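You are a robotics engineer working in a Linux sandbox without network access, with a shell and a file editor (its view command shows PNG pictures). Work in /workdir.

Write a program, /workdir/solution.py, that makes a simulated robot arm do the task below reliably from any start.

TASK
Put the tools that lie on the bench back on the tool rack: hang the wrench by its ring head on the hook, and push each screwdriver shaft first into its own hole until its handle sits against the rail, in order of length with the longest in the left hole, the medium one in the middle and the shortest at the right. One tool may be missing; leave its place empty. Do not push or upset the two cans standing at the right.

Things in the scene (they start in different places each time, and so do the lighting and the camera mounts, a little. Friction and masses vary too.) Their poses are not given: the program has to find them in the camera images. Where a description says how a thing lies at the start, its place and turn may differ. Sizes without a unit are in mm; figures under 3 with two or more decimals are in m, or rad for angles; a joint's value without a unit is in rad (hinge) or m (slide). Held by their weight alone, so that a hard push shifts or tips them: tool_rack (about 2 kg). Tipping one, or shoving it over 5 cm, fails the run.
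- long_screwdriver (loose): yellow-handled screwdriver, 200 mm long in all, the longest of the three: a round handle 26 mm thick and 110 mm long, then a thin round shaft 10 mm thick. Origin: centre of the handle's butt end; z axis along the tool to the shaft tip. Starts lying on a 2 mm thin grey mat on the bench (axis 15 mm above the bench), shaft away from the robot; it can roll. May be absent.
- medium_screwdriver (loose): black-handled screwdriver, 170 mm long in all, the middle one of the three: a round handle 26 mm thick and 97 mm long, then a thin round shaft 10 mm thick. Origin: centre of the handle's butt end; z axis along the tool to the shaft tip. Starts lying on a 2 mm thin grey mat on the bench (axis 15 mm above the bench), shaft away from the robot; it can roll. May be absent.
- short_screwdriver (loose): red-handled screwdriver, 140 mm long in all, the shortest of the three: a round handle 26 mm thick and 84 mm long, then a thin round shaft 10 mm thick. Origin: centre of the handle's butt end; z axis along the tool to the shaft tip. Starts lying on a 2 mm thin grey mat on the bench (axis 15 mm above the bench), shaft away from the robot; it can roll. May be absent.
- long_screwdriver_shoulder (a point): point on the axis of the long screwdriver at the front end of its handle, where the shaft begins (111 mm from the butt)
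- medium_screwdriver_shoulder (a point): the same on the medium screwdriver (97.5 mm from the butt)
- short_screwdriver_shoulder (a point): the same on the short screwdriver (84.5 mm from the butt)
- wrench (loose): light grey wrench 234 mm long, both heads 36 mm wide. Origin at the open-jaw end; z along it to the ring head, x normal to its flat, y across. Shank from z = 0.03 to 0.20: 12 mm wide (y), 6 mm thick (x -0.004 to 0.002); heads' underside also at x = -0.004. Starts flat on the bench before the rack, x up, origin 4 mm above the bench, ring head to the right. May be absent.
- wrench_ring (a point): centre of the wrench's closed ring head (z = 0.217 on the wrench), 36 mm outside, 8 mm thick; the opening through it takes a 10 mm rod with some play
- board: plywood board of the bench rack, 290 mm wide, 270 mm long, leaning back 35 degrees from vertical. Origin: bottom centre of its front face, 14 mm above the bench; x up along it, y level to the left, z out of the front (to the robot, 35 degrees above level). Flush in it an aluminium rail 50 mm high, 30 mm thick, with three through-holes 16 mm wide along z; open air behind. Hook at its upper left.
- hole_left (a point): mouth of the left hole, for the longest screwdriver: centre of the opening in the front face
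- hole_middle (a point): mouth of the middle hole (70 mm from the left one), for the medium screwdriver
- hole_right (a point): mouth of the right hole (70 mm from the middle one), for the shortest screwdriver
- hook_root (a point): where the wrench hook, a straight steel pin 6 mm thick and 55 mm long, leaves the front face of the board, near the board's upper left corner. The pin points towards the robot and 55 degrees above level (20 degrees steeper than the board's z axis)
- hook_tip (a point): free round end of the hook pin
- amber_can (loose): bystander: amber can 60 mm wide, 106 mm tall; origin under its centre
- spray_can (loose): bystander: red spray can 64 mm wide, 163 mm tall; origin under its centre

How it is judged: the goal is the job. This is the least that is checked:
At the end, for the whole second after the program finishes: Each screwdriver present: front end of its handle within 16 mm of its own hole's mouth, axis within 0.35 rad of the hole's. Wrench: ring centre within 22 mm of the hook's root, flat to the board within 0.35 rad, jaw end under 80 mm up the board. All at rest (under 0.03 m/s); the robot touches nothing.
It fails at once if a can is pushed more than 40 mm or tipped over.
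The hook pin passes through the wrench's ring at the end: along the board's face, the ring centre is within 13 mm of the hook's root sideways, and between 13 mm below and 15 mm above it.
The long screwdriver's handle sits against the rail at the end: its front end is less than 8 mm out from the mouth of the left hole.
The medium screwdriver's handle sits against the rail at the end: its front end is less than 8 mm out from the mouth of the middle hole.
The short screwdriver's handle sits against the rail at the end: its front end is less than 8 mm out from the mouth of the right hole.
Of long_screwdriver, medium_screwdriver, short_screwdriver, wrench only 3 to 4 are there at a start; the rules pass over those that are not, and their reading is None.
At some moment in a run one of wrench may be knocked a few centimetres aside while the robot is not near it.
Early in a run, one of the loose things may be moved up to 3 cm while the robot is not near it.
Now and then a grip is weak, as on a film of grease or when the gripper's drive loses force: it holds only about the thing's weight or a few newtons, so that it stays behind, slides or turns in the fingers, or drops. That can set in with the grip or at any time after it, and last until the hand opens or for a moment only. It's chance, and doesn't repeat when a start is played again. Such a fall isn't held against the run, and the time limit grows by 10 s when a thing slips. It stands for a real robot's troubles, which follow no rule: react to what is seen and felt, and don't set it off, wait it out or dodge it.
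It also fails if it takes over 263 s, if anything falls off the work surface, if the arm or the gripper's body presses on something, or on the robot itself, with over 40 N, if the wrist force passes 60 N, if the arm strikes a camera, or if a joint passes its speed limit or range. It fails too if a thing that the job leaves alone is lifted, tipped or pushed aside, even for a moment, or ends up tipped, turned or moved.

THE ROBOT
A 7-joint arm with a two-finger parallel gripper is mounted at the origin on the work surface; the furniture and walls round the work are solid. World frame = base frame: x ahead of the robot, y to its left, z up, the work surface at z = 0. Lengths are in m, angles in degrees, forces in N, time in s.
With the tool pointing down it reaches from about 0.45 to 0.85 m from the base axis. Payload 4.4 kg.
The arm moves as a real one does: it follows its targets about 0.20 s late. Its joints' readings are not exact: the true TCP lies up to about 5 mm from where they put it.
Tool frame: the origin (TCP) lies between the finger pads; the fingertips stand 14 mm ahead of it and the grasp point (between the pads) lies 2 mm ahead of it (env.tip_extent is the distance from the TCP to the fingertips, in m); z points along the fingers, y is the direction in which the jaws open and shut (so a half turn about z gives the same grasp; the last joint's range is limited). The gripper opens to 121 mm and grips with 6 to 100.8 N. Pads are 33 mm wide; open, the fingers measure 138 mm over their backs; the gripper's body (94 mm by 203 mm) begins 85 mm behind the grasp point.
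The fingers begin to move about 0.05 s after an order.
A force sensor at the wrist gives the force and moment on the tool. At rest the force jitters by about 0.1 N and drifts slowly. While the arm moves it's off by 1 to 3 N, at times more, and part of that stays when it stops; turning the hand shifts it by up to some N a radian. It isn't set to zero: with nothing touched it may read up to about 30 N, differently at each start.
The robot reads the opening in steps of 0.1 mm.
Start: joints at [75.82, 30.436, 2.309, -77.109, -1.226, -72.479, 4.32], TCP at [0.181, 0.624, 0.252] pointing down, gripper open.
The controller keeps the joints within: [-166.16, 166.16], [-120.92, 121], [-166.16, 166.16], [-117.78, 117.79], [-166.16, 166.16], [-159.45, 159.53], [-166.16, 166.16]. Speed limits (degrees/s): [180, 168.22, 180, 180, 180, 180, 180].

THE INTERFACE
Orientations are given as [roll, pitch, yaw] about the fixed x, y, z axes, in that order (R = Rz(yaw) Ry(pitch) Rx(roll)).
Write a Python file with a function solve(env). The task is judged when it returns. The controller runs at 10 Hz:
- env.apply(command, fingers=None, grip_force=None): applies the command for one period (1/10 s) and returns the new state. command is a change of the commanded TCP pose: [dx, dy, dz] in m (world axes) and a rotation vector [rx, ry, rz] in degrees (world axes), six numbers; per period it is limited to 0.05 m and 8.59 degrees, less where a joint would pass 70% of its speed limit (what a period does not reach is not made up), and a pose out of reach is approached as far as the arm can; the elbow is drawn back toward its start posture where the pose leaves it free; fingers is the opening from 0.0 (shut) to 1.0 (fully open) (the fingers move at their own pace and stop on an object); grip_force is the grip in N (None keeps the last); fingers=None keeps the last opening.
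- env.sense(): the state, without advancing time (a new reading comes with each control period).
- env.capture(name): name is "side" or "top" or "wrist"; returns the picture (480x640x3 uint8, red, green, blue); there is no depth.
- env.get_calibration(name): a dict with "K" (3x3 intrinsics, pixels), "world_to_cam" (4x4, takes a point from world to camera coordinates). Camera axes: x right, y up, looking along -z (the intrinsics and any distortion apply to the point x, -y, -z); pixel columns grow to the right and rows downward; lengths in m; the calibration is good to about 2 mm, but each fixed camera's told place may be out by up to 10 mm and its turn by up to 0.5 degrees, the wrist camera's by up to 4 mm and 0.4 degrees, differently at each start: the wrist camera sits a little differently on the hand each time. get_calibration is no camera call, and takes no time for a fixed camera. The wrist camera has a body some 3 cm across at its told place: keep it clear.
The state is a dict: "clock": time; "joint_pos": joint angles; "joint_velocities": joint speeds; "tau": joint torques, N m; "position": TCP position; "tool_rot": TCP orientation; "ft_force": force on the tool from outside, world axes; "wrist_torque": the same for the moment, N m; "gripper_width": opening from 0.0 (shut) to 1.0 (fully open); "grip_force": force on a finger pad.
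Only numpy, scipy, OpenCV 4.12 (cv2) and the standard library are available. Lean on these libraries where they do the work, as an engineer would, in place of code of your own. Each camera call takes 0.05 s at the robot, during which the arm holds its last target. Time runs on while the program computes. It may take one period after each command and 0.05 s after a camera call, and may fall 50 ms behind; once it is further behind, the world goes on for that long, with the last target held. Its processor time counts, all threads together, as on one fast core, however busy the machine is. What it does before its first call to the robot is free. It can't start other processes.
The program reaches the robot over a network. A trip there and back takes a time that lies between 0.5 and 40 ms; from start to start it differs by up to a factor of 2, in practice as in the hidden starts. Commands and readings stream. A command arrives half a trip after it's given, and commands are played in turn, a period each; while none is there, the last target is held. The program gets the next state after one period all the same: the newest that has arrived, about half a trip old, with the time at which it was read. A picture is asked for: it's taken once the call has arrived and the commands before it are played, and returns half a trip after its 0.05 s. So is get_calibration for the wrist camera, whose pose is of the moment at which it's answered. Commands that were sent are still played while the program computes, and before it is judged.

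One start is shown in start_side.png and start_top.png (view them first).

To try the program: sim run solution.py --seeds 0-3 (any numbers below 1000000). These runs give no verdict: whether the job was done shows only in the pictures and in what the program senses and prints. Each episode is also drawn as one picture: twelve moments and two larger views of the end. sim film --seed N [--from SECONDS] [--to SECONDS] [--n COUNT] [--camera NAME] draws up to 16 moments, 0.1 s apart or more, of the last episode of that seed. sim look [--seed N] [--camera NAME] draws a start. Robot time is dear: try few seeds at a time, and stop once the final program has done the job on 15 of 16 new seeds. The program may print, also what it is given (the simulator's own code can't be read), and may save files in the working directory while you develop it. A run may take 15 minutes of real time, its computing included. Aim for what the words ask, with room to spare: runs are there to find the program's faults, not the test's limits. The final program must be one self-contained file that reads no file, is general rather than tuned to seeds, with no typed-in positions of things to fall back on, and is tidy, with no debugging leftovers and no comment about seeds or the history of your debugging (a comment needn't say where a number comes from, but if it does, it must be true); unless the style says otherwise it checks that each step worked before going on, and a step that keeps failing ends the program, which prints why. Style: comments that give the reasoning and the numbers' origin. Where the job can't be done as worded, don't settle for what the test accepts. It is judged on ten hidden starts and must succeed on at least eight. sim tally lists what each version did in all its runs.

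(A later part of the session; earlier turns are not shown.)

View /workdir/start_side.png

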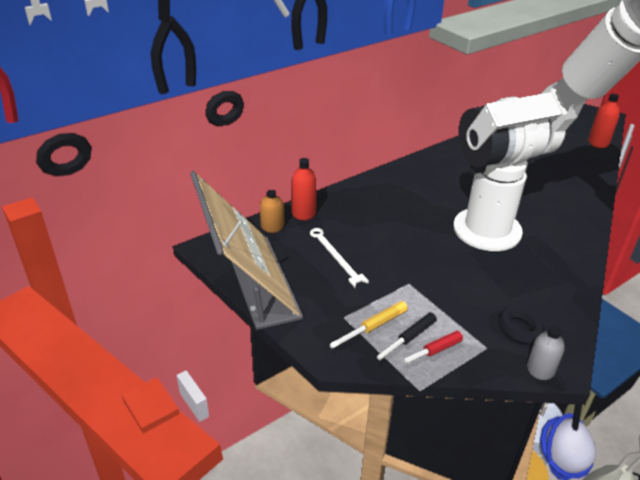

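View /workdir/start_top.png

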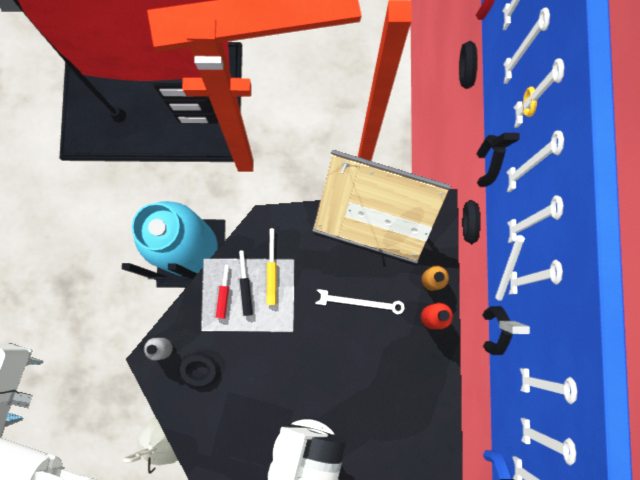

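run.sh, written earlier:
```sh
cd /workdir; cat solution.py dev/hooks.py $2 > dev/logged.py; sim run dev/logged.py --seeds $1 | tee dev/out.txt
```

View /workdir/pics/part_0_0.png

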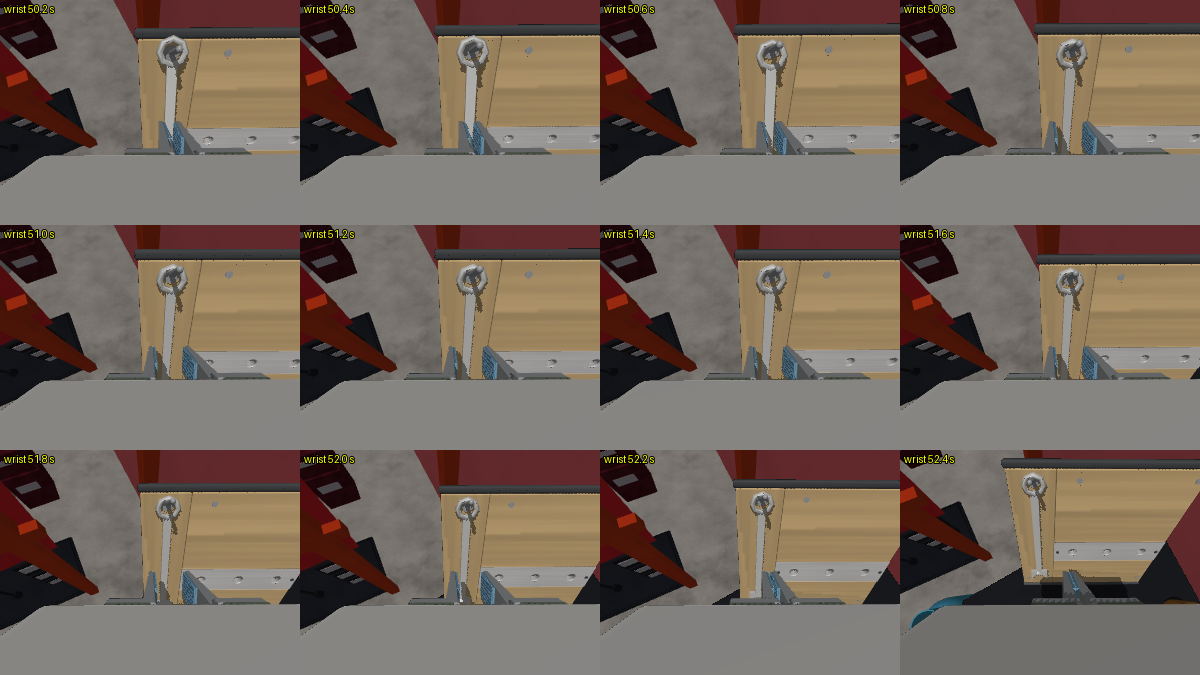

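```bash
cd /workdir; python3 -c "
import pickle,numpy as np
R=pickle.load(open('dev/d/9737.pkl','rb'))
F=np.array([s['ft_force'] for s in R['states'] if 150<s['clock']<154.3]);print(np.linalg.norm(F-F[0],axis=1).round(1))"
PYTHONPATH=dev python3 - <<'E'
from ed import *
with Ed() as e:
    e.r('''"steel": lambda: np.log(low + 40) / 0.5,''','''"steel": lambda: np.log(low + 40) / 0.5 - 0.5 * np.clip(self.layer("wood"), 0, 1),''')
    e.between("def racked_outline","    _, layer, fill",'''def racked_outline(tool):
    """The same on the rack, where the shafts are hidden."""
    if tool is WRENCH:
        return outline(tool)
''')
    e.between("def match_lying","def find_cans",'''def resting(tool, places, board):
    """Origins and axes of a tool at rest with its middle over the places (x, y, yaw).

    It lies flat, unless one end would then be inside the board: after a fall it may lean on it.
    """
    yaw = np.radians(places[:, 2])
    level = np.c_[np.cos(yaw), np.sin(yaw), 0 * yaw]
    middles = np.c_[places[:, :2], np.full(len(yaw), tool.height)]
    _, left, out = transform(inverse(board), middles).T
    _, leftwards, outwards = (level @ board[:3, :3]).T
    # Pitched by p, the nearer end is out - b cos p + a sin p from the face; it touches at 4 mm.
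    a, b = tool.length * board[2, 2], tool.length / 2 * np.abs(outwards)
    pitch = np.arctan2(b, a) + np.arcsin(np.clip((0.004 - out) / np.hypot(a, b), -1, 1))
    nearer = -np.sign(outwards)
    abreast = np.abs(left + nearer * leftwards * np.cos(pitch) * tool.length / 2) < BOARD_HALF_WIDTH
    pitch = np.clip(pitch, 0, np.radians(BOARD_SLOPE)) * abreast
    axes = np.c_[level[:, :2] * np.cos(pitch)[:, None], nearer * np.sin(pitch)]
    middles[:, 2] += tool.length / 2 * np.sin(pitch)
    return middles - axes * tool.length / 2, axes


def material_tests(tool):
    """Places along a tool and the layer that must be set there: a cheap way to weed out tries."""
    if tool is WRENCH:
        return [(x, "bright") for x in (0.02, 0.19, 0.07, 0.15, 0.11)]
    fill = outline(tool)[0][2]
    return [(tool.handle + 0.010, "bright"), (tool.handle - 0.008, fill), (0.01, fill),
            (tool.handle / 2, fill), (tool.handle + 0.025, "bright"), (tool.handle + 0.04, "bright")]


def places_on_bench(view, tool):
    """Shafts and shank are thin and bright: every direction through every such pixel."""
    scale = view.intrinsics[0, 0] / view.camera[2, 3]
    thin = cv2.morphologyEx(view.layer("steel"), cv2.MORPH_TOPHAT,
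                            np.ones((int(0.02 * scale) | 1,) * 2, np.uint8))
    stride = max(1, round(0.003 * scale))
    mask = (thin > 0.15) & (view.layer("bright") * view.unhidden > 0.5)
    points = view.on_level(np.argwhere(mask[::stride, ::stride])[:, ::-1] * stride, tool.height)
    points = points[np.linalg.norm(points[:, :2], axis=1) < 0.85]
    seen_at = tool.length / 2 if tool is WRENCH else tool.length - 0.012
    places = []
    for yaw in np.arange(0, 360, 3.0):
        axis = turn("z", yaw)[:3, 0]
        origins = points - seen_at * axis
        for x, layer in material_tests(tool)[:3]:
            origins = origins[view.shows(layer, origins + x * axis)]
        places.append(np.c_[(origins + axis * tool.length / 2)[:, :2], np.full(len(origins), yaw)])
    return np.vstack(places)


def places_at_board(board):
    """Every direction from every place from which a tool can reach the board to lean on it."""
    facing = shift(*board[:2, 3]) @ turn("z", bearing(board[:3, 0]))
    places = grid(np.arange(-0.11, 0.06, 0.006), np.arange(-0.18, 0.18, 0.004), np.arange(0, 360, 4))
    return transform(facing, places)


def find_lying(view, tool, board, allowed, leaning=False):
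    """Pose of a tool at rest with its middle where allowed(points) is true, or None."""
    def score(places, slack=1.5):
        return match(view, outline(tool), *resting(tool, places, board), slack)

    places = places_on_bench(view, tool)
    if leaning:
        places = np.vstack([places, places_at_board(board)])
    places = places[allowed(places * (1, 1, 0))]
    origins, axes = resting(tool, places, board)
    for x, layer in material_tests(tool):
        keep = view.shows(layer, origins + x * axes)
        places, origins, axes = places[keep], origins[keep], axes[keep]
    if not len(places):
        return None
    places = places[::len(places) // 12000 + 1]  # bounds the computing time
    coarse = score(places, max(1.5, 0.003 * view.intrinsics[0, 0] / view.camera[2, 3]))
    best, quality = max((climb(score, start, (0.002, 0.002, 1.0), 4)
                         for start in places[np.argsort(coarse)[-3:]]), key=lambda fit: fit[1])
    if quality < 0.36:  # a black handle on the black bench leaves only the shaft's half of the score
        return None
    (origin,), (axis,) = resting(tool, best[None], board)
    return facing_down(origin, best[2], np.degrees(np.arcsin(axis[2])))


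def find_colour_edges(view, pixels, normal):
    """Offset along the normal, in pixels, and steepness of the strongest colour edge nearby."""
    offsets = np.arange(-5, 5.1, 0.25)
    probes = pixels[:, None] + offsets[:, None] * normal
    colours = np.stack([sample(channel, probes) for channel in view.rgb], axis=-1)
    slopes = np.linalg.norm(colours[:, 4:] - colours[:, :-4], axis=-1)
    steepest = slopes.max(axis=1)
    weights = np.maximum(slopes - steepest[:, None] / 2, 0) + 1e-9
    return weights @ offsets[2:-2] / weights.sum(axis=1), steepest * sample(view.unhidden, pixels)


def slipped(grasp, slide, droop):
    """The grasp after the tool has slid forwards and turned tip-down about the pads' middle."""
    gripped = grasp[0, 3]
    return shift(gripped - slide) @ turn("y", droop) @ shift(-gripped) @ grasp


def fit_held_screwdriver(view, tool, hand, grasp, start, spread):
    """Fit (slide, droop, sideways, stretch) of a held screwdriver to its edges.

    A degree of droop moves the tip 2.5 mm, but mostly along the line of sight, so it takes
    sub-pixel edges to see. Sideways and stretch stand for what the model gets wrong.
    """
    def pixels(x):
        pose = hand @ inverse(slipped(grasp, *x[:2])) @ shift(y=x[2])
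        return view.project(transform(pose, points + x[3] * stretching + x[4:] @ swelling))[0]

    handle = grid(np.linspace(grasp[0, 3] + 0.02, tool.handle - 0.004, 8), (-0.013, 0.013), [0])
    shaft = grid(np.linspace(tool.handle + 0.005, tool.length - 0.004, 16), (-0.005, 0.005), [0])
    # Of the rims at the shoulder and at the tip, the camera sees those highest in its picture.
    rough = hand @ inverse(slipped(grasp, *start[:2]))
    rims = [min(pair, key=lambda point: view.project(transform(rough, point))[0][1])
            for pair in (grid([tool.handle], [0], (-0.005, -0.012)),
                         grid([tool.length], [0], (-0.0047, 0.0047)))]
    groups = [handle, shaft] + [rim + grid([0], np.linspace(-0.001, 0.001, 4), [0]) for rim in rims]
    points = np.vstack(groups)
    group = np.repeat(np.arange(4), [len(g) for g in groups])[:, None]
    stretching = (group == 3) * np.array([1, 0, 0])
    # How thick handle and shaft look depends on the light, so these two are fitted as well.
    swelling = np.stack([(group == g) * np.sign(points) * (0, 1, 0) for g in (0, 1)], axis=1)
    normals = np.where(group < 2, (1.0, 0.0), (0.0, 1.0))  # it points up the picture
    start, spread = np.r_[start, 0, 0], np.r_[spread, 0.0005, 0.0003]
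    offsets, steepness = find_colour_edges(view, pixels(start), normals[:, None])
    found = pixels(start) + offsets[:, None] * normals
    weights = ramp(steepness, 25, 90)  # faint edges are shading or shadows
    if tool.colour == "black":
        weights[:len(handle)] = 0  # its own shadow looks like it

    def errors(x):
        return np.r_[weights * np.sum((pixels(x) - found) * normals, axis=1), 0.3 * (x - start) / spread]

    return least_squares(errors, start, loss="soft_l1", f_scale=0.4, x_scale=spread, max_nfev=15).x[:4]


''')
    e.r("    def layer(self, name):",'''    def shows(self, name, points):
        pixels = self.project(points)[0]
        return sample(self.layer(name), pixels) * sample(self.unhidden, pixels) > 0.4

    def layer(self, name):''')
    e.r("/ 55, 0.3)","/ 70, 0.3)")
    e.r("""                self.step(before)  # take back the lead that the target has over the arm
""","""                self.contact = self.pose
                self.step(before)  # take back the lead that the target has over the arm
""")
    e.r("        self.target = self.pose\n        self.mount","        self.target = self.pose\n        self.contact = None  # where feel() last met something\n        self.mount")
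    # scene
    e.r("        self.wall_y = None\n","        self.top_error = np.zeros(2)  # of the top camera's told place\n        self.wall_y = None\n")
    e.r("        self.lying = {}  # tool -> pose\n","        self.present = set()  # the tools seen so far\n        self.lying = {}  # tool -> pose\n")
    e.r("            view.camera[:2, 3] += (self.rack - fit_rack(view, self.rack, (14, 6, 3)))[:2]\n","            self.top_error = (self.rack - fit_rack(view, self.rack, (14, 6, 3)))[:2]\n            view.camera[:2, 3] += self.top_error\n")
    e.between("        view.hide(transform(self.board, grid((-0.005","    def gather_obstacles",'''        for tool in self.racked:
            view.hide(spine(tool, self.racked_pose(tool))[:, :3], 7)
        self.lying = {}
        for tool in TOOLS:
            if tool in self.racked:
                continue
            pose = find_lying(view, tool, self.board, on_bench, tool in self.handled)
            if pose is not None:
                self.lying[tool] = pose
                self.present.add(tool)
                view.hide(spine(tool, pose)[:, :3], 6)
        view.hide(transform(self.board, grid((0, BOARD_LENGTH),
                                             (-BOARD_HALF_WIDTH, BOARD_HALF_WIDTH), [0])), 2)
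        self.cans = find_cans(view, on_bench)
        self.gather_obstacles()

    def follow_cans(self, view):
        """A can may get moved by 3 cm; follow those that the arm does not hide in a top picture."""
        view.camera[:2, 3] += self.top_error
        for i, (x, y, height) in enumerate(self.cans):
            near = find_cans(view, lambda points: np.linalg.norm(points - (x, y, 0), axis=1) < 0.05)
            self.cans[i] = next((can for can in near if can[2] == height), self.cans[i])

''')
    e.r("        self.lying = {}  # tool -> pose\n","        self.handled = set()  # those that have been lifted, and so may have fallen anywhere\n        self.lying = {}  # tool -> pose\n")
    e.r("""        found += [spine(tool, self.seat(tool, out)) for tool, out in self.racked.items()
                  if tool not in (without, WRENCH)]
""","""        found += [spine(tool, self.racked_pose(tool)) for tool in self.racked if tool is not without]
""")
    e.r("    def plan_placing",'''    def racked_pose(self, tool):
        if tool is WRENCH:
            return self.on_hook(0.004, 0) @ shift(-0.006)
        return self.seat(tool, self.racked[tool], 0, FULL_SAG)

    def plan_placing''')
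    e.r("SAG = 5.5\n","FULL_SAG, SAG = 11.0, 5.5\n")
    e.between("        # The wish is to grip near","        if not options:",'''        # The wish is to grip near the balance point, leaning so that the hand is more upright
        # at the rack. Near the base the arm's reach often forbids the lean.
        if tool is WRENCH:
            places = (0.12, 0.105, 0.135, 0.09, 0.15, 0.07, 0.17, 0.05)
            tilts = (-10, -5, 0, 10, -20, -30)
        else:
            places = np.linspace(tool.handle / 2, 0.018, 5).tolist() + [tool.handle - 0.02]
            tilts = (15, 10, 5, 0, -5, 25, -15, 35, -30)
        flat = abs(pose[2, 0]) < 0.02
        options = []
        # The hand is rolled only for a tool so near to something that it cannot stand over it.
        for rolls in ([0], [10, -10], [20, -20]):
            for roll, flip, (i, place), (j, tilt) in product(rolls, (0, 180), enumerate(places),
                                                             enumerate(tilts)):
                attitude = turn("x", roll) @ turn("z", flip) @ turn("y", tilt)
                for k, opening in enumerate((tool.width + 0.024, tool.width + 0.010)):
                    tips = CUBE * (PAD_HALF_WIDTH, opening / 2 + 0.006, FINGERTIP)
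                    depth = tool.height - transform(attitude, tips)[:, 2].max()
                    grasp = shift(place, -depth * np.tan(np.radians(roll)), depth) @ attitude
                    if not reachable(pose @ grasp) or coordinates(pose @ grasp)[4] > MAX_TILT:
                        break
                    # The tips are meant to touch what the tool lies on, which may be the board.
                    room = self.room(pose @ shift(z=0 if flat else -0.008) @ grasp, opening)
                    if room > 0.002:
                        plain = flat and not roll and not flip
                        at_rack, _, out = self.plan_placing(tool, grasp) if plain else (0, 0, 0)
                        direct = at_rack > LEAST_ROOM
                        merit = (min(room, AMPLE_ROOM) + (at_rack - 0.2 * out if direct else -0.01)
                                 - 0.001 * i - 0.0006 * j - 0.005 * k)
                        options.append((merit, grasp, opening, direct))
                    if room > AMPLE_ROOM:
                        break
            if options:
                break
''')
    e.r("FIRM_GRIP, LIGHT","MAX_TILT = 41.5  # a hand tilted further from the base straightens the wrist into a singularity\nFIRM_GRIP, LIGHT")
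    e.r("""would fold the arm too far and straighten its wrist into
            # a singularity, so the jaw end is left to swing the last few degrees. 11 mm out, the
            # slanting, 8 mm thick ring is just clear of the board.""","""would fold the arm and tilt the hand too far, so the
            # jaw end is left to swing the last few degrees. 11 mm out, the slanting, 8 mm thick
            # ring is just clear of the board.""")
    e.r("[4] < 41.5 and","[4] < MAX_TILT and")
    # job
    e.r("        self.sideways = 0.0  # how far off the middle of the jaws the camera sees that tool\n","        self.bias = np.zeros(2)  # sideways and stretch of that tool as seen when it was gripped\n")
    e.between("        for viewpoint in [(-0.03","            self.travel(self.rack_viewpoint(*viewpoint)",'''        for viewpoint in [(0.00, 0.01, 0.20, 50, 0, -10), (0.05, 0.05, 0.20, 0, 35, 0), HOOK_VIEW,
                          RAIL_VIEW, (-0.03, -0.03, 0.15, 0, -24, -15), (-0.03, 0.05, 0.17, -60, 0, 0)]:
''')
    e.r("fit_rack(views[1], scene.rack","fit_rack(views[2], scene.rack")
    e.r("RING = 0.217 ","""# Hand poses (ahead of the rack's foot, left, height, yaw, tilt, roll) from which the wrist camera
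# sees the whole board, and the racked handles side-on.
HOOK_VIEW, RAIL_VIEW = (0.0, 0.03, 0.25, 0, 15, 0), (-0.06, -0.03, 0.22, 0, -14, 0)
RING = 0.217 """)
    e.between("    def look_closely","    def let_go",'''    def look_closely(self, tool):
        """Measure a lying tool and its neighbours from above; they may have moved since."""
        arm, scene = self.arm, self.scene
        middles = {t: transform(pose, (t.length / 2, 0, 0)) * (1, 1, 0) for t, pose in scene.lying.items()}
        hand = facing_down(middles[tool] + (0, 0, 0.16), bearing(scene.lying[tool][:3, 0]))
        if not -150 < twist(hand) < 105:
            hand = hand @ HALF_TURN
        hand = hand @ shift(-0.06)  # the middle of the picture's free part lies ahead of the TCP
        hand[1, 3] = max(hand[1, 3], scene.wall_y + 0.18)
        arm.fingers(FULL_OPENING)
        self.travel(self.lifted_clear(hand, FULL_OPENING), 0.01)
        view = arm.look()
        scene.follow_cans(arm.look("top"))
        for other in TOOLS:
            if other not in middles or np.linalg.norm(middles[other] - middles[tool]) > 0.18:
                continue
            pose = find_lying(view, other, scene.board,
                              lambda points: np.linalg.norm(points - middles[other], axis=1) < 0.08,
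                              other in scene.handled)
            if pose is not None:
                scene.lying[other] = pose
                view.hide(spine(other, pose)[:, :3], 8)
            elif other is tool:
                del scene.lying[tool]
                raise StepFailed("the wrist camera does not find it")

    def pick(self, tool):
        """Grip and lift a tool. Returns whether it can go to the rack in this grasp."""
        arm, scene = self.arm, self.scene
        self.look_closely(tool)
        scene.gather_obstacles(without=tool)
        pose = scene.lying[tool]
        grasp, opening, direct = scene.plan_grasp(tool, pose)

        def hand(height):
            return pose @ shift(z=-height) @ grasp

        arm.fingers(opening, FIRM_GRIP)
        self.travel(hand(2 * tool.height + 0.012), 0.001)
        if arm.feel(hand(0.008), 0.025, 5.0):
            raise StepFailed("the fingers met something on the way down")
        # Touching mat or bench tells how high the tool will sit in the fingers, and lets them take
        # nearly all of the wrench's 6 mm. The arm is stiff: 6 mm/s makes up to 18 N (measured).
        touched = arm.feel(hand(-0.005), 0.006, 2.5)
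        if direct and not touched:
            raise StepFailed("the fingers did not find the bench")
        surface = arm.contact[2, 3] + 0.0003 if touched else arm.pose[2, 3]  # the give at 5 N
        arm.move(shift(z=surface + 0.0008 - arm.target[2, 3]) @ arm.target)
        arm.fingers(0.0, FIRM_GRIP)
        arm.await_fingers()
        gripping = arm.target
        self.held, self.grasp = tool, shift(z=surface - arm.pose[2, 3]) @ grasp
        scene.handled.add(tool)
        self.note_hold()
        arm.move(shift(z=0.012) @ arm.target, 0.04)
        arm.move(arm.target @ shift(z=-0.03), 0.08)
        arm.rest()
        try:
            if direct or not self.still_holding():
                self.check_hold()
            if arm.state["grip_force"] < FIRM_GRIP / 2:
                raise StepFailed("the grip is weak")
        except StepFailed:
            if self.still_holding():  # put it straight back; in a light grip the bench levels it
                arm.fingers(0.0, LIGHT_GRIP)
                arm.feel(shift(z=0.003) @ gripping, 0.03, 8.0)
            self.let_go(opening - tool.width)
            raise
        del scene.lying[tool]
        return direct

    # ---- Watching the grip --------------------------------------------------------------------------
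    def match_held(self, views, changes):
        """Scores of changes (slide, droop, sideways) of the held tool."""
        pose = self.arm.pose @ inverse(self.grasp)
        slide, droop, sideways = changes.T
        axes = np.c_[np.cos(np.radians(droop)), 0 * droop, np.sin(np.radians(droop))]
        pivot = self.grasp[0, 3]
        origins = np.c_[pivot + 0 * slide, sideways, 0 * slide] + (slide - pivot)[:, None] * axes
        return np.mean([match(view, outline(self.held), transform(pose, origins), axes @ pose[:3, :3].T)
                        for view in views], axis=0)

    def search_hold(self, views, droops):
        """The best (slide, droop) of the held tool among all slides and these droops; its score."""
        def score(changes):
            return self.match_held(views, changes)

        slides = self.grasp[0, 3] - np.arange(0, self.held.handle or self.held.length, 0.003)
        changes = grid(slides, droops, self.bias[:1])
        # Starting from "no change" too keeps the coarse grid from missing the likeliest answer.
        best, quality = max((climb(score, start, (0.0015, 1.0, 0), 5)
                             for start in (changes[score(changes).argmax()], (0, 0, self.bias[0]))),
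                            key=lambda fit: fit[1])
        return best[:2], quality

    def note_hold(self):
        """Look at a freshly gripped tool. It still lies level, which lays bare the model's bias."""
        view = self.arm.look()
        seen, _ = climb(lambda changes: self.match_held([view], changes), (0, 0, 0), (0.002, 0, 0.0007), 6)
        seen = np.r_[seen, 0]
        if self.held is not WRENCH:
            seen = fit_held_screwdriver(view, self.held, self.arm.pose, self.grasp, seen,
                                        (0.003, 1e-3, 0.001, 0.001))
        self.grasp, self.bias = slipped(self.grasp, seen[0], 0), seen[2:]

    def still_holding(self):
        return self.arm.opening > 0.004  # thinner than any part of any tool

    def check_hold(self):
        """Measure the tool in the hand. If it has shifted, update the grasp and return True."""
        if abs(self.arm.opening - self.held.width) > 0.004:
            raise StepFailed("it slipped out of the grip")
        view = self.arm.look()
        change, quality = self.search_hold([view], np.arange(-40, 61, 2.0))
        # Only the pads' last 5 mm hold the wrench, which leaves it little room to turn.
        if quality < 0.22 or abs(change[1]) > (12 if self.held is WRENCH else 30):
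            raise StepFailed("it turned far in the fingers")
        if self.held is not WRENCH:
            change = fit_held_screwdriver(view, self.held, self.arm.pose, self.grasp,
                                          np.r_[change, self.bias], (0.003, 3.0, 1e-6, 1e-6))[:2]
        moved = abs(change[0]) > 0.0012 or abs(change[1]) > (2.5 if self.held is WRENCH else 0.7)
        if moved:  # anything less is within the scatter of the measurement
            self.grasp = slipped(self.grasp, *change)
        return moved

    def present_to_rack(self, tool_pose):
        """Bring the held tool to tool_pose(angle), following small slips. Returns the plan."""
        for _ in range(4):
            room, angle, out = self.scene.plan_placing(self.held, self.grasp)
            if room < LEAST_ROOM - 0.004:  # the grasp is never exactly the planned one
                raise StepFailed("held like this it leaves the hand no room at the rack")
            self.travel(tool_pose(angle) @ self.grasp)
            if not self.check_hold():
                return angle, out
        raise StepFailed("it keeps shifting in the fingers")

''')
    e.r("""        arm.feel(hand, 0.015, 3.0)
        self.let_go()
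""","""        arm.feel(hand, 0.012, 3.0)
        self.let_go()
        middle = hand[:3, 3] + (lever - tool.length / 2) * forward
        scene.lying[tool] = (facing_down((*middle[:2], tool.height), bearing(sign * forward))
                             @ shift(-tool.length / 2))
""")
    e.r("self.travel(shift(z=0.03) @ standing, 0.003)","self.travel(shift(z=0.02) @ standing, 0.003)")
    e.between("    def hang(self):","        blocked = arm.feel(hand(HOOK",'''    def hang(self):
        arm, scene = self.arm, self.scene
        flare, last = self.present_to_rack(lambda angle: scene.on_hook(HOOK_LENGTH + 0.013, angle))
        before = arm.target

        def hand(out):
            return scene.on_hook(out, flare) @ self.grasp

''')
    e.between("    def insert(self):","        for tool in TOOLS:\n            def score(trials",'''    def insert(self):
        """Put the held screwdriver in its hole. Returns how far short of the rail it was let go."""
        arm, scene, tool = self.arm, self.scene, self.held
        shaft = tool.length - tool.handle
        roll, last = self.present_to_rack(lambda angle: scene.seat(tool, shaft + 0.018, angle))

        def hand(out):
            return shift(*(scene.board[:3, :2] @ aside)) @ scene.seat(tool, out, roll) @ self.grasp

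        # Should the tip meet the rail, try again a little more than the 3 mm of room away: first
        # up and down the board, the direction in which the tip's place is least certain.
        try:
            for aside in 0.004 * np.array([(0, 0), (1, 0), (-1, 0), (0, 1), (0, -1), (2, 0), (-2, 0)]):
                arm.move(hand(shaft + 0.005), 0.03)
                arm.wait(3)
                blocked = arm.feel(hand(shaft - 0.008), 0.009, 2.5)
                if not blocked and not self.pushed_back():
                    break
                arm.move(hand(shaft + 0.018), 0.04)
                arm.rest()
                self.check_hold()
            else:
                raise StepFailed("the tip does not find the hole")
            # The rack slides under as little as 5 N (measured), so the last part is done gently.
            if not arm.feel(hand(max(last, 0.006)), 0.035, 4.0) and not last:
                arm.feel(hand(0.0), 0.007, 2.5)
            if np.linalg.norm(difference(arm.pose, hand(0))[:3]) > shaft - HOLE_DEPTH:
                raise StepFailed("the shaft jams in the hole")
        except StepFailed:
            arm.move(hand(shaft + 0.02), 0.04)
            raise
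        self.let_go()
        arm.move(hand(last + self.grasp[0, 3] + 0.035), 0.09)  # back until the pads are past the butt
        return last

    def pushed_back(self):
        """In a weak grip a blocked screwdriver slides back or turns with no force to be felt."""
        (slide, droop), _ = self.search_hold([self.arm.look()], np.arange(-20, 21, 2.0))
        return slide < -0.004 or abs(droop) > 10 or not self.still_holding()

    def push_home(self, tool):
        """Seat a screwdriver that is part of the way in by pushing its butt with shut fingers."""
        arm, scene = self.arm, self.scene
        # The front corner of the fingertips meets the butt 3 mm below its centre.
        grasp = shift(z=0.003) @ turn("y", 15) @ shift(-PAD_HALF_WIDTH, 0, -FINGERTIP)
        scene.gather_obstacles(without=tool)
        roll = scene.plan_placing(tool, grasp)[1]
        scene.gather_obstacles()
        before = scene.seat(tool, scene.racked[tool] + 0.010, roll, FULL_SAG) @ grasp
        arm.fingers(0.0, FIRM_GRIP)
        self.travel(before, 0.001)
        arm.feel(scene.seat(tool, 0.001, roll, FULL_SAG) @ grasp, 0.012, 4.0)
        arm.move(before, 0.06)

    def inspect_rack(self, tools):
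        """See which of these tools (the wrench, or screwdrivers) are on the rack, and how far out."""
        arm, scene = self.arm, self.scene
        arm.fingers(0.0)
        self.travel(self.rack_viewpoint(*(HOOK_VIEW if WRENCH in tools else RAIL_VIEW)), 0.01)
        view = arm.look()
        seen = fit_rack(view, scene.rack, (12, 4, 2))
        # One view is less exact than the calibration, so it counts only if the rack has shifted.
        if np.linalg.norm((seen - scene.rack) * (1, 1, 0.002)) > 0.001:
            scene.rack = seen
''')
    e.r("        for tool in TOOLS:\n            def score(trials","        for tool in tools:\n            scene.racked.pop(tool, None)\n\n            def score(trials")
    e.r("np.arange(-8, 9.0), play)","np.arange(-25, 26.0), play)")
    e.r("np.arange(2, 17, 2.0)","np.arange(6, 17, 2.0)")
    e.between("    def attempt(self","        for tool in TOOLS:\n            if tool in scene.racked and",'''    def attempt(self, tool):
        scene = self.scene
        if tool in scene.racked:
            self.push_home(tool)
        elif not self.pick(tool):
            self.lay_down()
            return
        elif tool is WRENCH:
            self.hang()
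        else:
            scene.racked[tool] = self.insert()
            scene.gather_obstacles()
        self.inspect_rack([WRENCH] if tool is WRENCH else scene.present - {WRENCH})

    def recover(self):
        """After a failed step, end up with an empty hand that is clear of things."""
        arm = self.arm
        arm.rest()
        if self.held and self.still_holding():
            # The side camera sees a droop that hides the tool from the one on the wrist.
            change, _ = self.search_hold([arm.look(), arm.look("side")], np.arange(-120, 121, 3.0))
            self.grasp = slipped(self.grasp, *change)
            self.lay_down()
        else:
            if self.held:
                self.let_go()
            arm.move(arm.target @ shift(z=-0.04), 0.08)

    def run(self):
        scene = self.scene
        scene.survey(self.arm.look("top"))
        self.calibrate()
        self.survey()
        tries = dict.fromkeys(TOOLS, 0)
        checked = False
        while True:
            # Sagging on the rim of its shoulder, a seated handle stands 2.5 mm out at its axis.
            unseated = [tool for tool, out in scene.racked.items() if out > 0.0055]
            waiting = [tool for tool in unseated + sorted(scene.lying, key=TOOLS.index)
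                       if tries[tool] < ATTEMPTS]
            if self.arm.state["clock"] > LAST_START or (checked and not waiting):
                break
            known = set(scene.lying) | set(scene.racked)
            checked = not waiting
            if waiting:
                tool = min(waiting, key=lambda t: tries[t] // 3)  # a stubborn one lets others by
                tries[tool] += 1
                try:
                    self.attempt(tool)
                except StepFailed as failure:
                    print(f"{tool.name}, attempt {tries[tool]}: {failure}")
                    self.recover()
            elif WRENCH in scene.present:  # it may have been knocked since it was hung
                self.inspect_rack([WRENCH])
            if known - set(scene.lying) - set(scene.racked):
                self.survey()
                # One that slipped from the fingers at the rack may have stayed on it.
                for lost in known - set(scene.lying) - set(scene.racked):
                    self.inspect_rack([lost])
''')
    e.r("elif tool not in present:","elif tool not in scene.present:")
s=open('dev/hooks.py').read()
s=s.replace(" reassess_hold","").replace("_J[0].sideways","_J[0].bias").replace("'measure_hold'","'search_hold'").replace("r[0]*(1e3,1,1e3)","r[0]*(1e3,1)").replace("_C[-4:]","_C[-len(a[0]):],'rackfit',_F[-1]").replace("_C[-1],'pic'","coordinates(s.scene.lying[a[0]]),'pic'")
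s=s.replace("_solve=solve","""_fh=fit_held_screwdriver
def fit_held_screwdriver(*a):
    r=_fh(*a);_log('      fine',(r*(1e3,1,1e3,1e3)).round(2));return r
_fr=fit_rack;_F=[]
def fit_rack(v,g,re):
    r=_fr(v,g,re);_F.append(((r-g)*(1e3,1e3,1)).round(2));return r
_solve=solve""").replace("_MAXFAIL=1","_MAXFAIL=3").replace("_print('log',tag);","_print('log',tag,'weak',[round(x['clock'],1) for x in _R['states'] if x['held'] and x['grip_force']<50 and 'let_go' not in x['ctx']][::3]);").replace("target=s.target,","target=s.target,held=bool(_J and _J[0].held),")
s+="_wrap(Job,'let_go',lambda *a:0)\n"
open('dev/hooks.py','w').write(s)
E
rm dev/d/*; bash dev/run.sh 0-1; cat dev/r[0-9]*.txt
```

```text
[0.  0.2 0.1 0.3 0.2 0.1 0.4 0.3 0.5 0.2 0.4 0.1 0.3 0.2 0.3 0.4 0.4 0.5
 0.5 0.5 0.4 0.2 0.5 0.6 0.4 0.6 0.3 0.8 0.5 0.4 0.1 0.5 0.6 0.8 2.1 3.6
 3.6 3.4 4.1 4.6 4.8 5.2 5.5]
seed 0: ran (157.21 s, 3.05 s of it while the program computed)
  peaks (forces smoothed over 0.04 s; joint_speed as a share of its limit): {'wrist_N': 24.57, 'joint_speed': 0.54}
  printed:
    [156] wrench: seen in its place
    [156] long screwdriver: seen in its place
    [156] short screwdriver: seen in its place
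    [156] medium screwdriver: seen in its place
    log 9737 weak []
seed 1: ran (122.07 s, 2.12 s of it while the program computed)
  peaks (forces smoothed over 0.04 s; joint_speed as a share of its limit): {'wrist_N': 16.97, 'joint_speed': 0.57}
  printed:
    [121] wrench: seen in its place
    [121] long screwdriver: seen in its place
    [121] short screwdriver: seen in its place
    [121] medium screwdriver: not there
    log 2728 weak [99.6, 99.9]
seed 0 drawn, picture: /workdir/pics/film_7_0.png
seed 1 drawn, picture: /workdir/pics/film_7_1.png
2 run
   0.0 survey {'wren': array([  0.377,  -0.005, -95.856,   0.   ]), 'long': array([ 0.374,  0.242, -3.816,  0.   ]), 'shor': array([ 0.385,  0.131, 11.616,  0.   ])} [[0.412, -0.302, 0.125], [0.29, -0.261, 0.163]] -0.379
   0.0 calibrate
  19.2    cal [ 0.5578 -0.1105 -9.6702] [ 0.   -0.3  -0.19  0.01  0.33  0.18  0.36] [ 0.0757 -0.0212 -0.1966]
  23.8 survey {'wren': array([  0.386,  -0.022, -95.856,   0.   ]), 'long': array([ 0.383,  0.225, -3.816,  0.   ]), 'shor': array([ 0.394,  0.115, 11.4  ,  0.   ])} [[0.421, -0.317, 0.125], [0.298, -0.278, 0.163]] -0.395
  23.8 pick wrench
  29.0    close [  0.3857  -0.0233   0.004  -96.       0.      -0.    ] pic 9
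  29.0    grasp [ 0.12    0.     -0.0127] tilt [-10.  -0.] (0.036000000000000004, True) room 0.034 [ 0.02  13.     0.011]
  32.8    feel (0.025, 5.0) False left mm [ 0.1 -0.1 -0.4] peakF [ 0.2  0.5 -0. ] end [0.2 0.1 0.1] fold 0.431
  34.9    feel (0.006, 2.5) True left mm [-0.   0.1 -4.9] peakF [-1.4  1.1 14.8] end [0.5 0.1 9.2] fold 0.429
  37.7    hold [-0.54 -0.24] 0.46 w 0.0099 80 pic 11 [   2.   39.  -40. -114.   45.  -50.   29.]
  37.7 hang
  41.2    hold [-0.816   2.0144] 0.38 w 0.0099 80 pic 12 [  38.   23.  -36. -116.   17.  -12.    1.]
  43.2    feel (0.015, 4.0) False left mm [ 0.2  0.2 -0.4] peakF [-0.6 -0.3  0.5] end [-0.6  0.1  0.2] fold 0.454
  44.6    feel (0.03, 5.0) False left mm [ 0.2  0.3 -0.8] peakF [ 0.8 -0.4  0.1] end [ 0.5 -0.3 -0.3] fold 0.46
  45.2    feel (0.015, 3.0) False left mm [-0.5  0.2 -0.8] peakF [-0.6  0.2  0.1] end [-0.4 -0.1  0.3] fold 0.457
  49.1 inspect [ 0.5578 -0.1105 -9.6702] {'wrench': 0.0} ['[ 0.0032 10.016  -0.0003] 0.66'] rackfit [ 0.28  0.06 -0.09] pic 13
  49.1 pick long screwdriver
  51.7    close [ 0.3827  0.2264  0.013  -4.384   0.     -0.    ] pic 15
  51.7    grasp [ 0.0555  0.     -0.0048] tilt [15. -0.] (0.05, True) room 0.044 [ 0.02 22.    0.  ]
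  56.6    feel (0.025, 5.0) False left mm [-0.1  0.3 -0.5] peakF [-0.2 -0.4  0.8] end [ 0.3 -0.5 -0.1] fold 0.424
  58.4    feel (0.006, 2.5) True left mm [-0.3  0.2 -7. ] peakF [-3.   1.7 12.1] end [-0.6  2.   3.7] fold 0.422
  59.4       fine [-0.49 -0.    0.23  0.91]
  61.2    hold [1.988  0.7264] 0.53 w 0.0251 80 pic 17 [  68.   40.  -42. -117.   40.  -25.    4.]
  61.2       fine [ 0.02 -0.1   0.23  0.91]
  61.2 insert
  66.9    hold [2.1176 0.6   ] 0.56 w 0.0251 80 pic 18 [-17.  29.  -1. -94.  20. -75.  -8.]
  66.9       fine [0.23 1.54 0.23 0.91]
  69.3    hold [ 1.8227 -0.9424] 0.56 w 0.0251 80 pic 19 [-19.  28.   3. -96.  19. -72.  -7.]
  69.3       fine [-0.02  0.81  0.23  0.91]
  70.5    hold [ 1.86  -1.904] 0.53 w 0.0251 80 pic 20 [-20.  27.   3. -97.  19. -71.  -7.]
  70.5       fine [ 0.12 -1.17  0.23  0.91]
  71.5    hold [ 1.716  -0.7264] 0.56 w 0.0251 80 pic 21 [-20.  28.   4. -96.  18. -73.  -7.]
  71.5       fine [-0.1   0.55  0.23  0.91]
  73.8    feel (0.009, 2.5) True left mm [ 6.2 -1.  -4.4] peakF [-5.   1.   4.2] end [-1.1  0.3  0.1] fold 0.627
  75.2    hold [ 1.86  -0.976] 0.54 w 0.0251 80 pic 22 [-21.  27.   5. -96.  18. -72.  -6.]
  75.2       fine [-0.02  0.81  0.23  0.91]
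  77.5    feel (0.009, 2.5) True left mm [ 6.1 -1.1 -4.7] peakF [-5.3  1.   4.4] end [-0.3  0.1  0.1] fold 0.626
  78.8    hold [ 1.8989 -1.3664] 0.51 w 0.0251 80 pic 23 [-21.  27.   5. -96.  18. -72.  -6.]
  78.8       fine [-0.    0.51  0.23  0.91]
  81.4    feel (0.009, 2.5) False left mm [ 0.2 -0.1 -0.3] peakF [ 0.4  0.3 -0. ] end [-0.1 -0.2 -0.1] fold 0.624
  81.6    hold [1.8485 2.    ] 0.54 w 0.0251 80 pic 24 [-21.  30.   6. -95.  18. -71.  -6.]
  84.1    feel (0.035, 4.0) False left mm [ 0.4  0.1 -0.6] peakF [-1.   1.2 -1.5] end [ 0.2  0.3 -0.2] fold 0.673
  85.3    feel (0.007, 2.5) False left mm [ 0.3 -0.  -0.7] peakF [-1.3  0.2  1.2] end [-1.3  0.2  1.2] fold 0.678
  89.4 inspect [  0.5587  -0.1102 -10.0512] {'wrench': 0.0, 'long screwdriver': 0.004} ['[ 0.004 11.86  -0.28 ] 0.88', '[0.0436 3.676  9.148 ] 0.00'] rackfit [ 0.91  0.31 -0.38] pic 25
  89.4 pick short screwdriver
  92.0    close [ 0.3928  0.1148  0.013  11.784   0.     -0.    ] pic 27
  92.0    grasp [ 0.0301  0.     -0.0024] tilt [ 5. -0.] (0.05, np.True_) room 0.094 [0.018 0.    0.   ]
  96.6    feel (0.025, 5.0) False left mm [-0.  -0.3 -0.4] peakF [-0.9  0.3 -0.3] end [-0.3  0.3 -0.2] fold 0.419
  98.6    feel (0.006, 2.5) True left mm [ 0.   1.1 -7.2] peakF [-2.6  1.9 15.9] end [1.6 1.1 1.8] fold 0.418
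  99.6       fine [ 0.23 -0.    0.22  0.38]
 101.3    hold [0.1113 7.0288] 0.49 w 0.0251 80 pic 29 [  51.   39.  -43. -116.   44.  -37.  -33.]
 101.3       fine [-1.02  5.7   0.22  0.38]
 101.3 insert
 107.2    hold [1.284 1.312] 0.64 w 0.0251 80 pic 30 [-13.  37.  -7. -84.   1. -78. -10.]
 107.2       fine [0.06 1.41 0.22 0.38]
 109.6    hold [ 1.148  -0.2176] 0.62 w 0.0251 80 pic 31 [-15.  35.  -3. -86.  -1. -76.  -8.]
 109.6       fine [ 0.01 -0.1   0.22  0.38]
 112.2    feel (0.009, 2.5) False left mm [ 0.1 -0.  -0.2] peakF [0.5 0.6 0.4] end [0.2 0.1 0.1] fold 0.694
 112.4    hold [ 0.96   -3.0224] 0.52 w 0.0251 80 pic 32 [-17.  38.   0. -84.  -2. -77.  -6.]
 113.9    feel (0.035, 4.0) False left mm [ 0.3 -0.  -0.5] peakF [-1.   0.2 -1.2] end [-0.2  0.3  0.1] fold 0.721
 115.5    feel (0.007, 2.5) True left mm [ 1.2 -0.1 -1.6] peakF [-3.8  0.9  4.3] end [-0.8 -0.2  0.2] fold 0.725
 118.7 inspect [  0.5587  -0.1102 -10.0512] {'wrench': 0.0, 'long screwdriver': 0.0036, 'short screwdriver': 0.003} ['[ 0.0036 12.392  -0.42  ] 0.89', '[ 0.003 12.7    1.12 ] 0.75'] rackfit [ 0.04 -0.27  0.14] pic 33
 120.7 inspect [  0.5587  -0.1102 -10.0512] {'long screwdriver': 0.0036, 'short screwdriver': 0.003, 'wrench': 0.0} ['[ 0.004  10.4     0.0004] 0.66'] rackfit [ 0.1  -0.04  0.19] pic 34
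 120.7 >>> wrench: seen in its place
 120.7 >>> long screwdriver: seen in its place
 120.7 >>> short screwdriver: seen in its place
 120.7 >>> medium screwdriver: not there
   0.0 survey {'wren': array([   0.564,    0.022, -125.144,    0.   ]), 'long': array([ 0.377,  0.138, 27.   ,  0.   ]), 'shor': array([0.409, 0.068, 7.88 , 0.   ]), 'medi': array([0.346, 0.247, 1.256, 0.   ])} [[0.39, -0.192, 0.163], [0.402, -0.314, 0.125], [0.219, 0.372, 0.125]] -0.396
   0.0 calibrate
  19.1    cal [  0.5612  -0.143  -24.5825] [ 0.   -0.25 -0.22 -0.04  0.31  0.2   0.14] [ 0.0758 -0.0249 -0.1969]
  23.7 survey {'wren': array([   0.56 ,    0.02 , -125.144,    0.   ]), 'long': array([ 0.372,  0.136, 27.144,  0.   ]), 'shor': array([0.405, 0.067, 7.784, 0.   ]), 'medi': array([0.342, 0.245, 1.216, 0.   ])} [[0.386, -0.194, 0.163], [0.397, -0.315, 0.125], [0.215, 0.37, 0.125]] -0.397
  23.7 pick wrench
  31.9    close [   0.5602    0.0199    0.004  -125.        0.       -0.    ] pic 9
  31.9    grasp [ 0.12    0.     -0.0127] tilt [-10.  -0.] (0.036000000000000004, True) room 0.024 [ 0.02  13.     0.011]
  35.6    feel (0.025, 5.0) False left mm [ 0.2 -0.  -0.4] peakF [-0.7 -0.1  0.2] end [-0.1 -0.4 -0.2] fold 0.483
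  37.9    feel (0.006, 2.5) True left mm [-0.1  0.1 -4.1] peakF [-3.1  0.7 17.2] end [-2.2 -0.4  9. ] fold 0.481
  40.4    hold [-0.1944  0.6736] 0.6 w 0.0102 80 pic 11 [  -9.   29.   -5. -114.   21.  -35.   95.]
  40.4 hang
  46.2    hold [-0.0259  1.4864] 0.4 w 0.0102 80 pic 12 [  26.   22.  -23. -114.  -23.  -19.   50.]
  48.2    feel (0.015, 4.0) False left mm [ 0.   0.6 -0.3] peakF [0.1 0.7 0.3] end [ 0.1 -0.  -0.1] fold 0.51
  49.6    feel (0.03, 5.0) False left mm [-0.1 -0.4 -0.5] peakF [-0.7  1.   0.2] end [-0.3  0.4  0.2] fold 0.515
  50.2    feel (0.015, 3.0) False left mm [-0.7  0.2 -0.8] peakF [ 0.6 -0.1  0.3] end [ 0.1 -0.  -0.1] fold 0.512
  54.1 inspect [  0.5612  -0.143  -24.5825] {'wrench': 0.0} ['[ 0.0034  7.6    -0.0007] 0.73'] rackfit [ 0.4   0.19 -0.2 ] pic 13
  54.1 pick long screwdriver
  57.3    close [ 0.3719  0.1351  0.013  26.24    0.     -0.    ] pic 15
  57.3    grasp [ 0.018  0.    -0.001] tilt [ 0. -0.] (0.05, True) room 0.031 [0.02 0.   0.02]
  62.2    feel (0.025, 5.0) False left mm [-0.1  0.2 -0.4] peakF [-0.5  0.   0.6] end [-0.   0.1  0.3] fold 0.425
  64.0    feel (0.006, 2.5) True left mm [-0.3  0.1 -7.3] peakF [-4.4  3.2 24.7] end [-0.4  1.5  1.6] fold 0.423
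  65.0       fine [-0.54 -0.    0.29 -0.  ]
  66.6    hold [0.5359 0.64  ] 0.64 w 0.0251 80 pic 17 [  53.   38.  -40. -116.   38.  -40.  -38.]
  66.6       fine [-0.04 -0.3   0.29 -0.  ]
  66.6 insert
  72.1    hold [ 0.7303 -0.64  ] 0.68 w 0.0251 80 pic 18 [ -7.  36.  -3. -83.   9. -91.  12.]
  72.1       fine [ 0.11 -1.09  0.29 -0.  ]
  74.5    hold [0.4896 0.5856] 0.68 w 0.0251 80 pic 19 [-10.  36.   2. -83.   7. -91.  14.]
  74.5       fine [-0.01  0.05  0.29 -0.  ]
  77.1    feel (0.009, 2.5) False left mm [ 0.1 -0.  -0.1] peakF [-0.6  0.1 -0.3] end [-0.2 -0.2  0.1] fold 0.71
  77.3    hold [0.4625 0.36  ] 0.67 w 0.0251 80 pic 20 [-12.  38.   5. -80.   5. -91.  15.]
  79.4    feel (0.035, 4.0) False left mm [ 0.5 -0.  -0.3] peakF [ 0.8 -0.6  0.1] end [ 0.5 -0.2  0.1] fold 0.751
  82.7 inspect [  0.5612  -0.143  -24.5825] {'wrench': 0.0, 'long screwdriver': 0.008} ['[ 0.008 10.18  -1.3  ] 0.89', '[ 0.051  7.636 -6.168] 0.20', '[ 0.042 14.6   -9.4  ] 0.01'] rackfit [ 0.54  0.3  -0.28] pic 21
  82.7 push_home long screwdriver
  86.1    feel (0.012, 4.0) False left mm [ 0.6 -0.3 -0.2] peakF [-2.9  1.2  1.8] end [-2.9  1.2  1.8] fold 0.627
  88.3 inspect [  0.5612  -0.143  -24.5825] {'wrench': 0.0, 'long screwdriver': 0.003} ['[ 0.003 10.744 -0.7  ] 0.89', '[ 0.048 13.624  5.652] 0.19', '[0.0206 5.132  7.832 ] 0.00'] rackfit [ 0.57  0.17 -0.3 ] pic 22
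  88.3 pick short screwdriver
  90.2    close [ 0.4034  0.0662  0.013   7.168   0.     -0.    ] pic 24
  90.2    grasp [ 0.0301  0.     -0.0024] tilt [ 5. -0.] (0.05, np.True_) room 0.078 [  0.0134 -18.       0.02  ]
  94.8    feel (0.025, 5.0) False left mm [-0.1 -0.2 -0.4] peakF [-0.6  0.1 -0.3] end [-0.1  0.1 -0. ] fold 0.419
  97.0    feel (0.006, 2.5) True left mm [ 0.5  0.8 -7.1] peakF [-0.9  0.9 10. ] end [-0.1 -0.1  0. ] fold 0.417
  98.0       fine [-0.25 -0.    0.41  0.62]
  99.7    hold [-0.324  -1.2016] 0.64 w 0.0251 80 pic 26 [  44.   39.  -43. -116.   44.  -37.  -36.]
  99.7       fine [-0.02 -0.13  0.41  0.62]
  99.7 insert
 105.4    hold [ 0.0187 -0.264 ] 0.67 w 0.0251 80 pic 27 [ -5.  42. -11. -82.  -7. -84.   6.]
 105.4       fine [0.3  0.16 0.41 0.62]
 108.0    feel (0.009, 2.5) False left mm [ 0.2 -0.1 -0.1] peakF [ 0.2 -0.4 -0.1] end [ 0.  -0.4  0.1] fold 0.716
 108.2    hold [-0.1757 -2.1136] 0.58 w 0.0251 80 pic 28 [ -9.  44.  -5. -79. -10. -85.   8.]
 109.3    feel (0.035, 4.0) False left mm [ 0.6 -0.2 -0.3] peakF [0.3 0.5 0.1] end [ 0.3  0.2 -0.4] fold 0.735
 112.4 inspect [  0.5612  -0.143  -24.5825] {'wrench': 0.0, 'long screwdriver': 0.003, 'short screwdriver': 0.0124} ['[ 0.003  9.904 -0.532] 0.89', '[0.052 5.3   1.3  ] 0.19', '[ 0.0124 12.348   1.3   ] 0.88'] rackfit [ 0.53  0.16 -0.29] pic 29
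 112.4 push_home short screwdriver
 115.9    feel (0.012, 4.0) False left mm [ 1.  -0.2 -0.1] peakF [-2.5  1.2  1.8] end [-2.1  1.2  1.7] fold 0.629
 118.1 inspect [  0.5612  -0.143  -24.5825] {'wrench': 0.0, 'long screwdriver': 0.0028, 'short screwdriver': 0.003} ['[ 0.0028  9.792  -0.168 ] 0.89', '[0.049 9.956 4.42 ] 0.19', '[ 0.003 10.044  0.672] 0.87'] rackfit [ 0.69 -0.29 -0.03] pic 30
 118.1 pick medium screwdriver
 121.6    close [ 0.3401  0.2462  0.013  -0.216   0.     -0.    ] pic 32
 121.6    grasp [ 0.0488  0.     -0.0037] tilt [10. -0.] (0.05, True) room 0.073 [0.02 0.   0.  ]
 126.5    feel (0.025, 5.0) False left mm [-0.2  0.2 -0.4] peakF [-0.  -0.8  0.1] end [ 0.2 -0.1  0.1] fold 0.42
 128.3    feel (0.006, 2.5) True left mm [-0.5  1.2 -7.3] peakF [-1.5  1.   8.9] end [0.1 0.1 0.3] fold 0.418
 129.4       fine [-0.02 -0.   -0.12  0.46]
 131.1    hold [-0.684 -1.6  ] 0.58 w 0.0251 80 pic 34 [  73.   40.  -44. -116.   43.  -32.    1.]
 131.1       fine [-0.14 -0.3  -0.12  0.46]
 131.1 insert
 138.6    hold [-0.3456 -1.9168] 0.56 w 0.0251 80 pic 35 [-13.  35.  -3. -86.   5. -79.   7.]
 138.6       fine [ 0.54 -2.58 -0.12  0.46]
 141.0    hold [-0.924  0.768] 0.58 w 0.0251 80 pic 36 [-16.  36.   1. -84.   3. -82.   8.]
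 141.0       fine [-0.06  0.17 -0.12  0.46]
 143.4    feel (0.009, 2.5) True left mm [ 5.1 -2.3 -3.6] peakF [-3.7  1.8  4.9] end [-0.1  0.3  0.3] fold 0.7
 144.7    hold [-0.9    0.944] 0.58 w 0.0251 80 pic 37 [-17.  35.   3. -85.   2. -82.   9.]
 144.7       fine [-0.01  0.35 -0.12  0.46]
 147.3    feel (0.009, 2.5) False left mm [ 0.1 -0.  -0.3] peakF [-0.4 -0.5 -0.2] end [-0.1 -0.1 -0.2] fold 0.707
 147.5    hold [-0.2546 -4.056 ] 0.46 w 0.0251 80 pic 38 [-18.  38.   4. -81.   1. -83.  10.]
 149.5    feel (0.035, 4.0) False left mm [ 0.4 -0.1 -0.5] peakF [-0.4 -1.   0.6] end [ 0.1 -0.3 -0.1] fold 0.747
 150.7    feel (0.007, 2.5) False left mm [-0.1  0.1 -0.5] peakF [-0.6  0.2  0.4] end [-0.  -0.2  0.2] fold 0.752
 153.5 inspect [  0.5627  -0.1438 -24.3605] {'wrench': 0.0, 'long screwdriver': 0.0036, 'medium screwdriver': 0.003, 'short screwdriver': 0.0034} ['[ 0.0036 10.56   -0.28  ] 0.89', '[ 0.003 12.252  0.252] 0.70', '[ 0.0034 12.46    1.58  ] 0.86'] rackfit [ 1.52 -0.83  0.22] pic 39
 155.8 inspect [  0.5627  -0.1438 -24.3605] {'long screwdriver': 0.0036, 'medium screwdriver': 0.003, 'short screwdriver': 0.0034, 'wrench': 0.0} ['[ 0.0051  7.696  -0.0005] 0.71'] rackfit [-0.34  0.02  0.09] pic 40
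 155.8 >>> wrench: seen in its place
 155.8 >>> long screwdriver: seen in its place
 155.8 >>> short screwdriver: seen in its place
 155.8 >>> medium screwdriver: seen in its place
```

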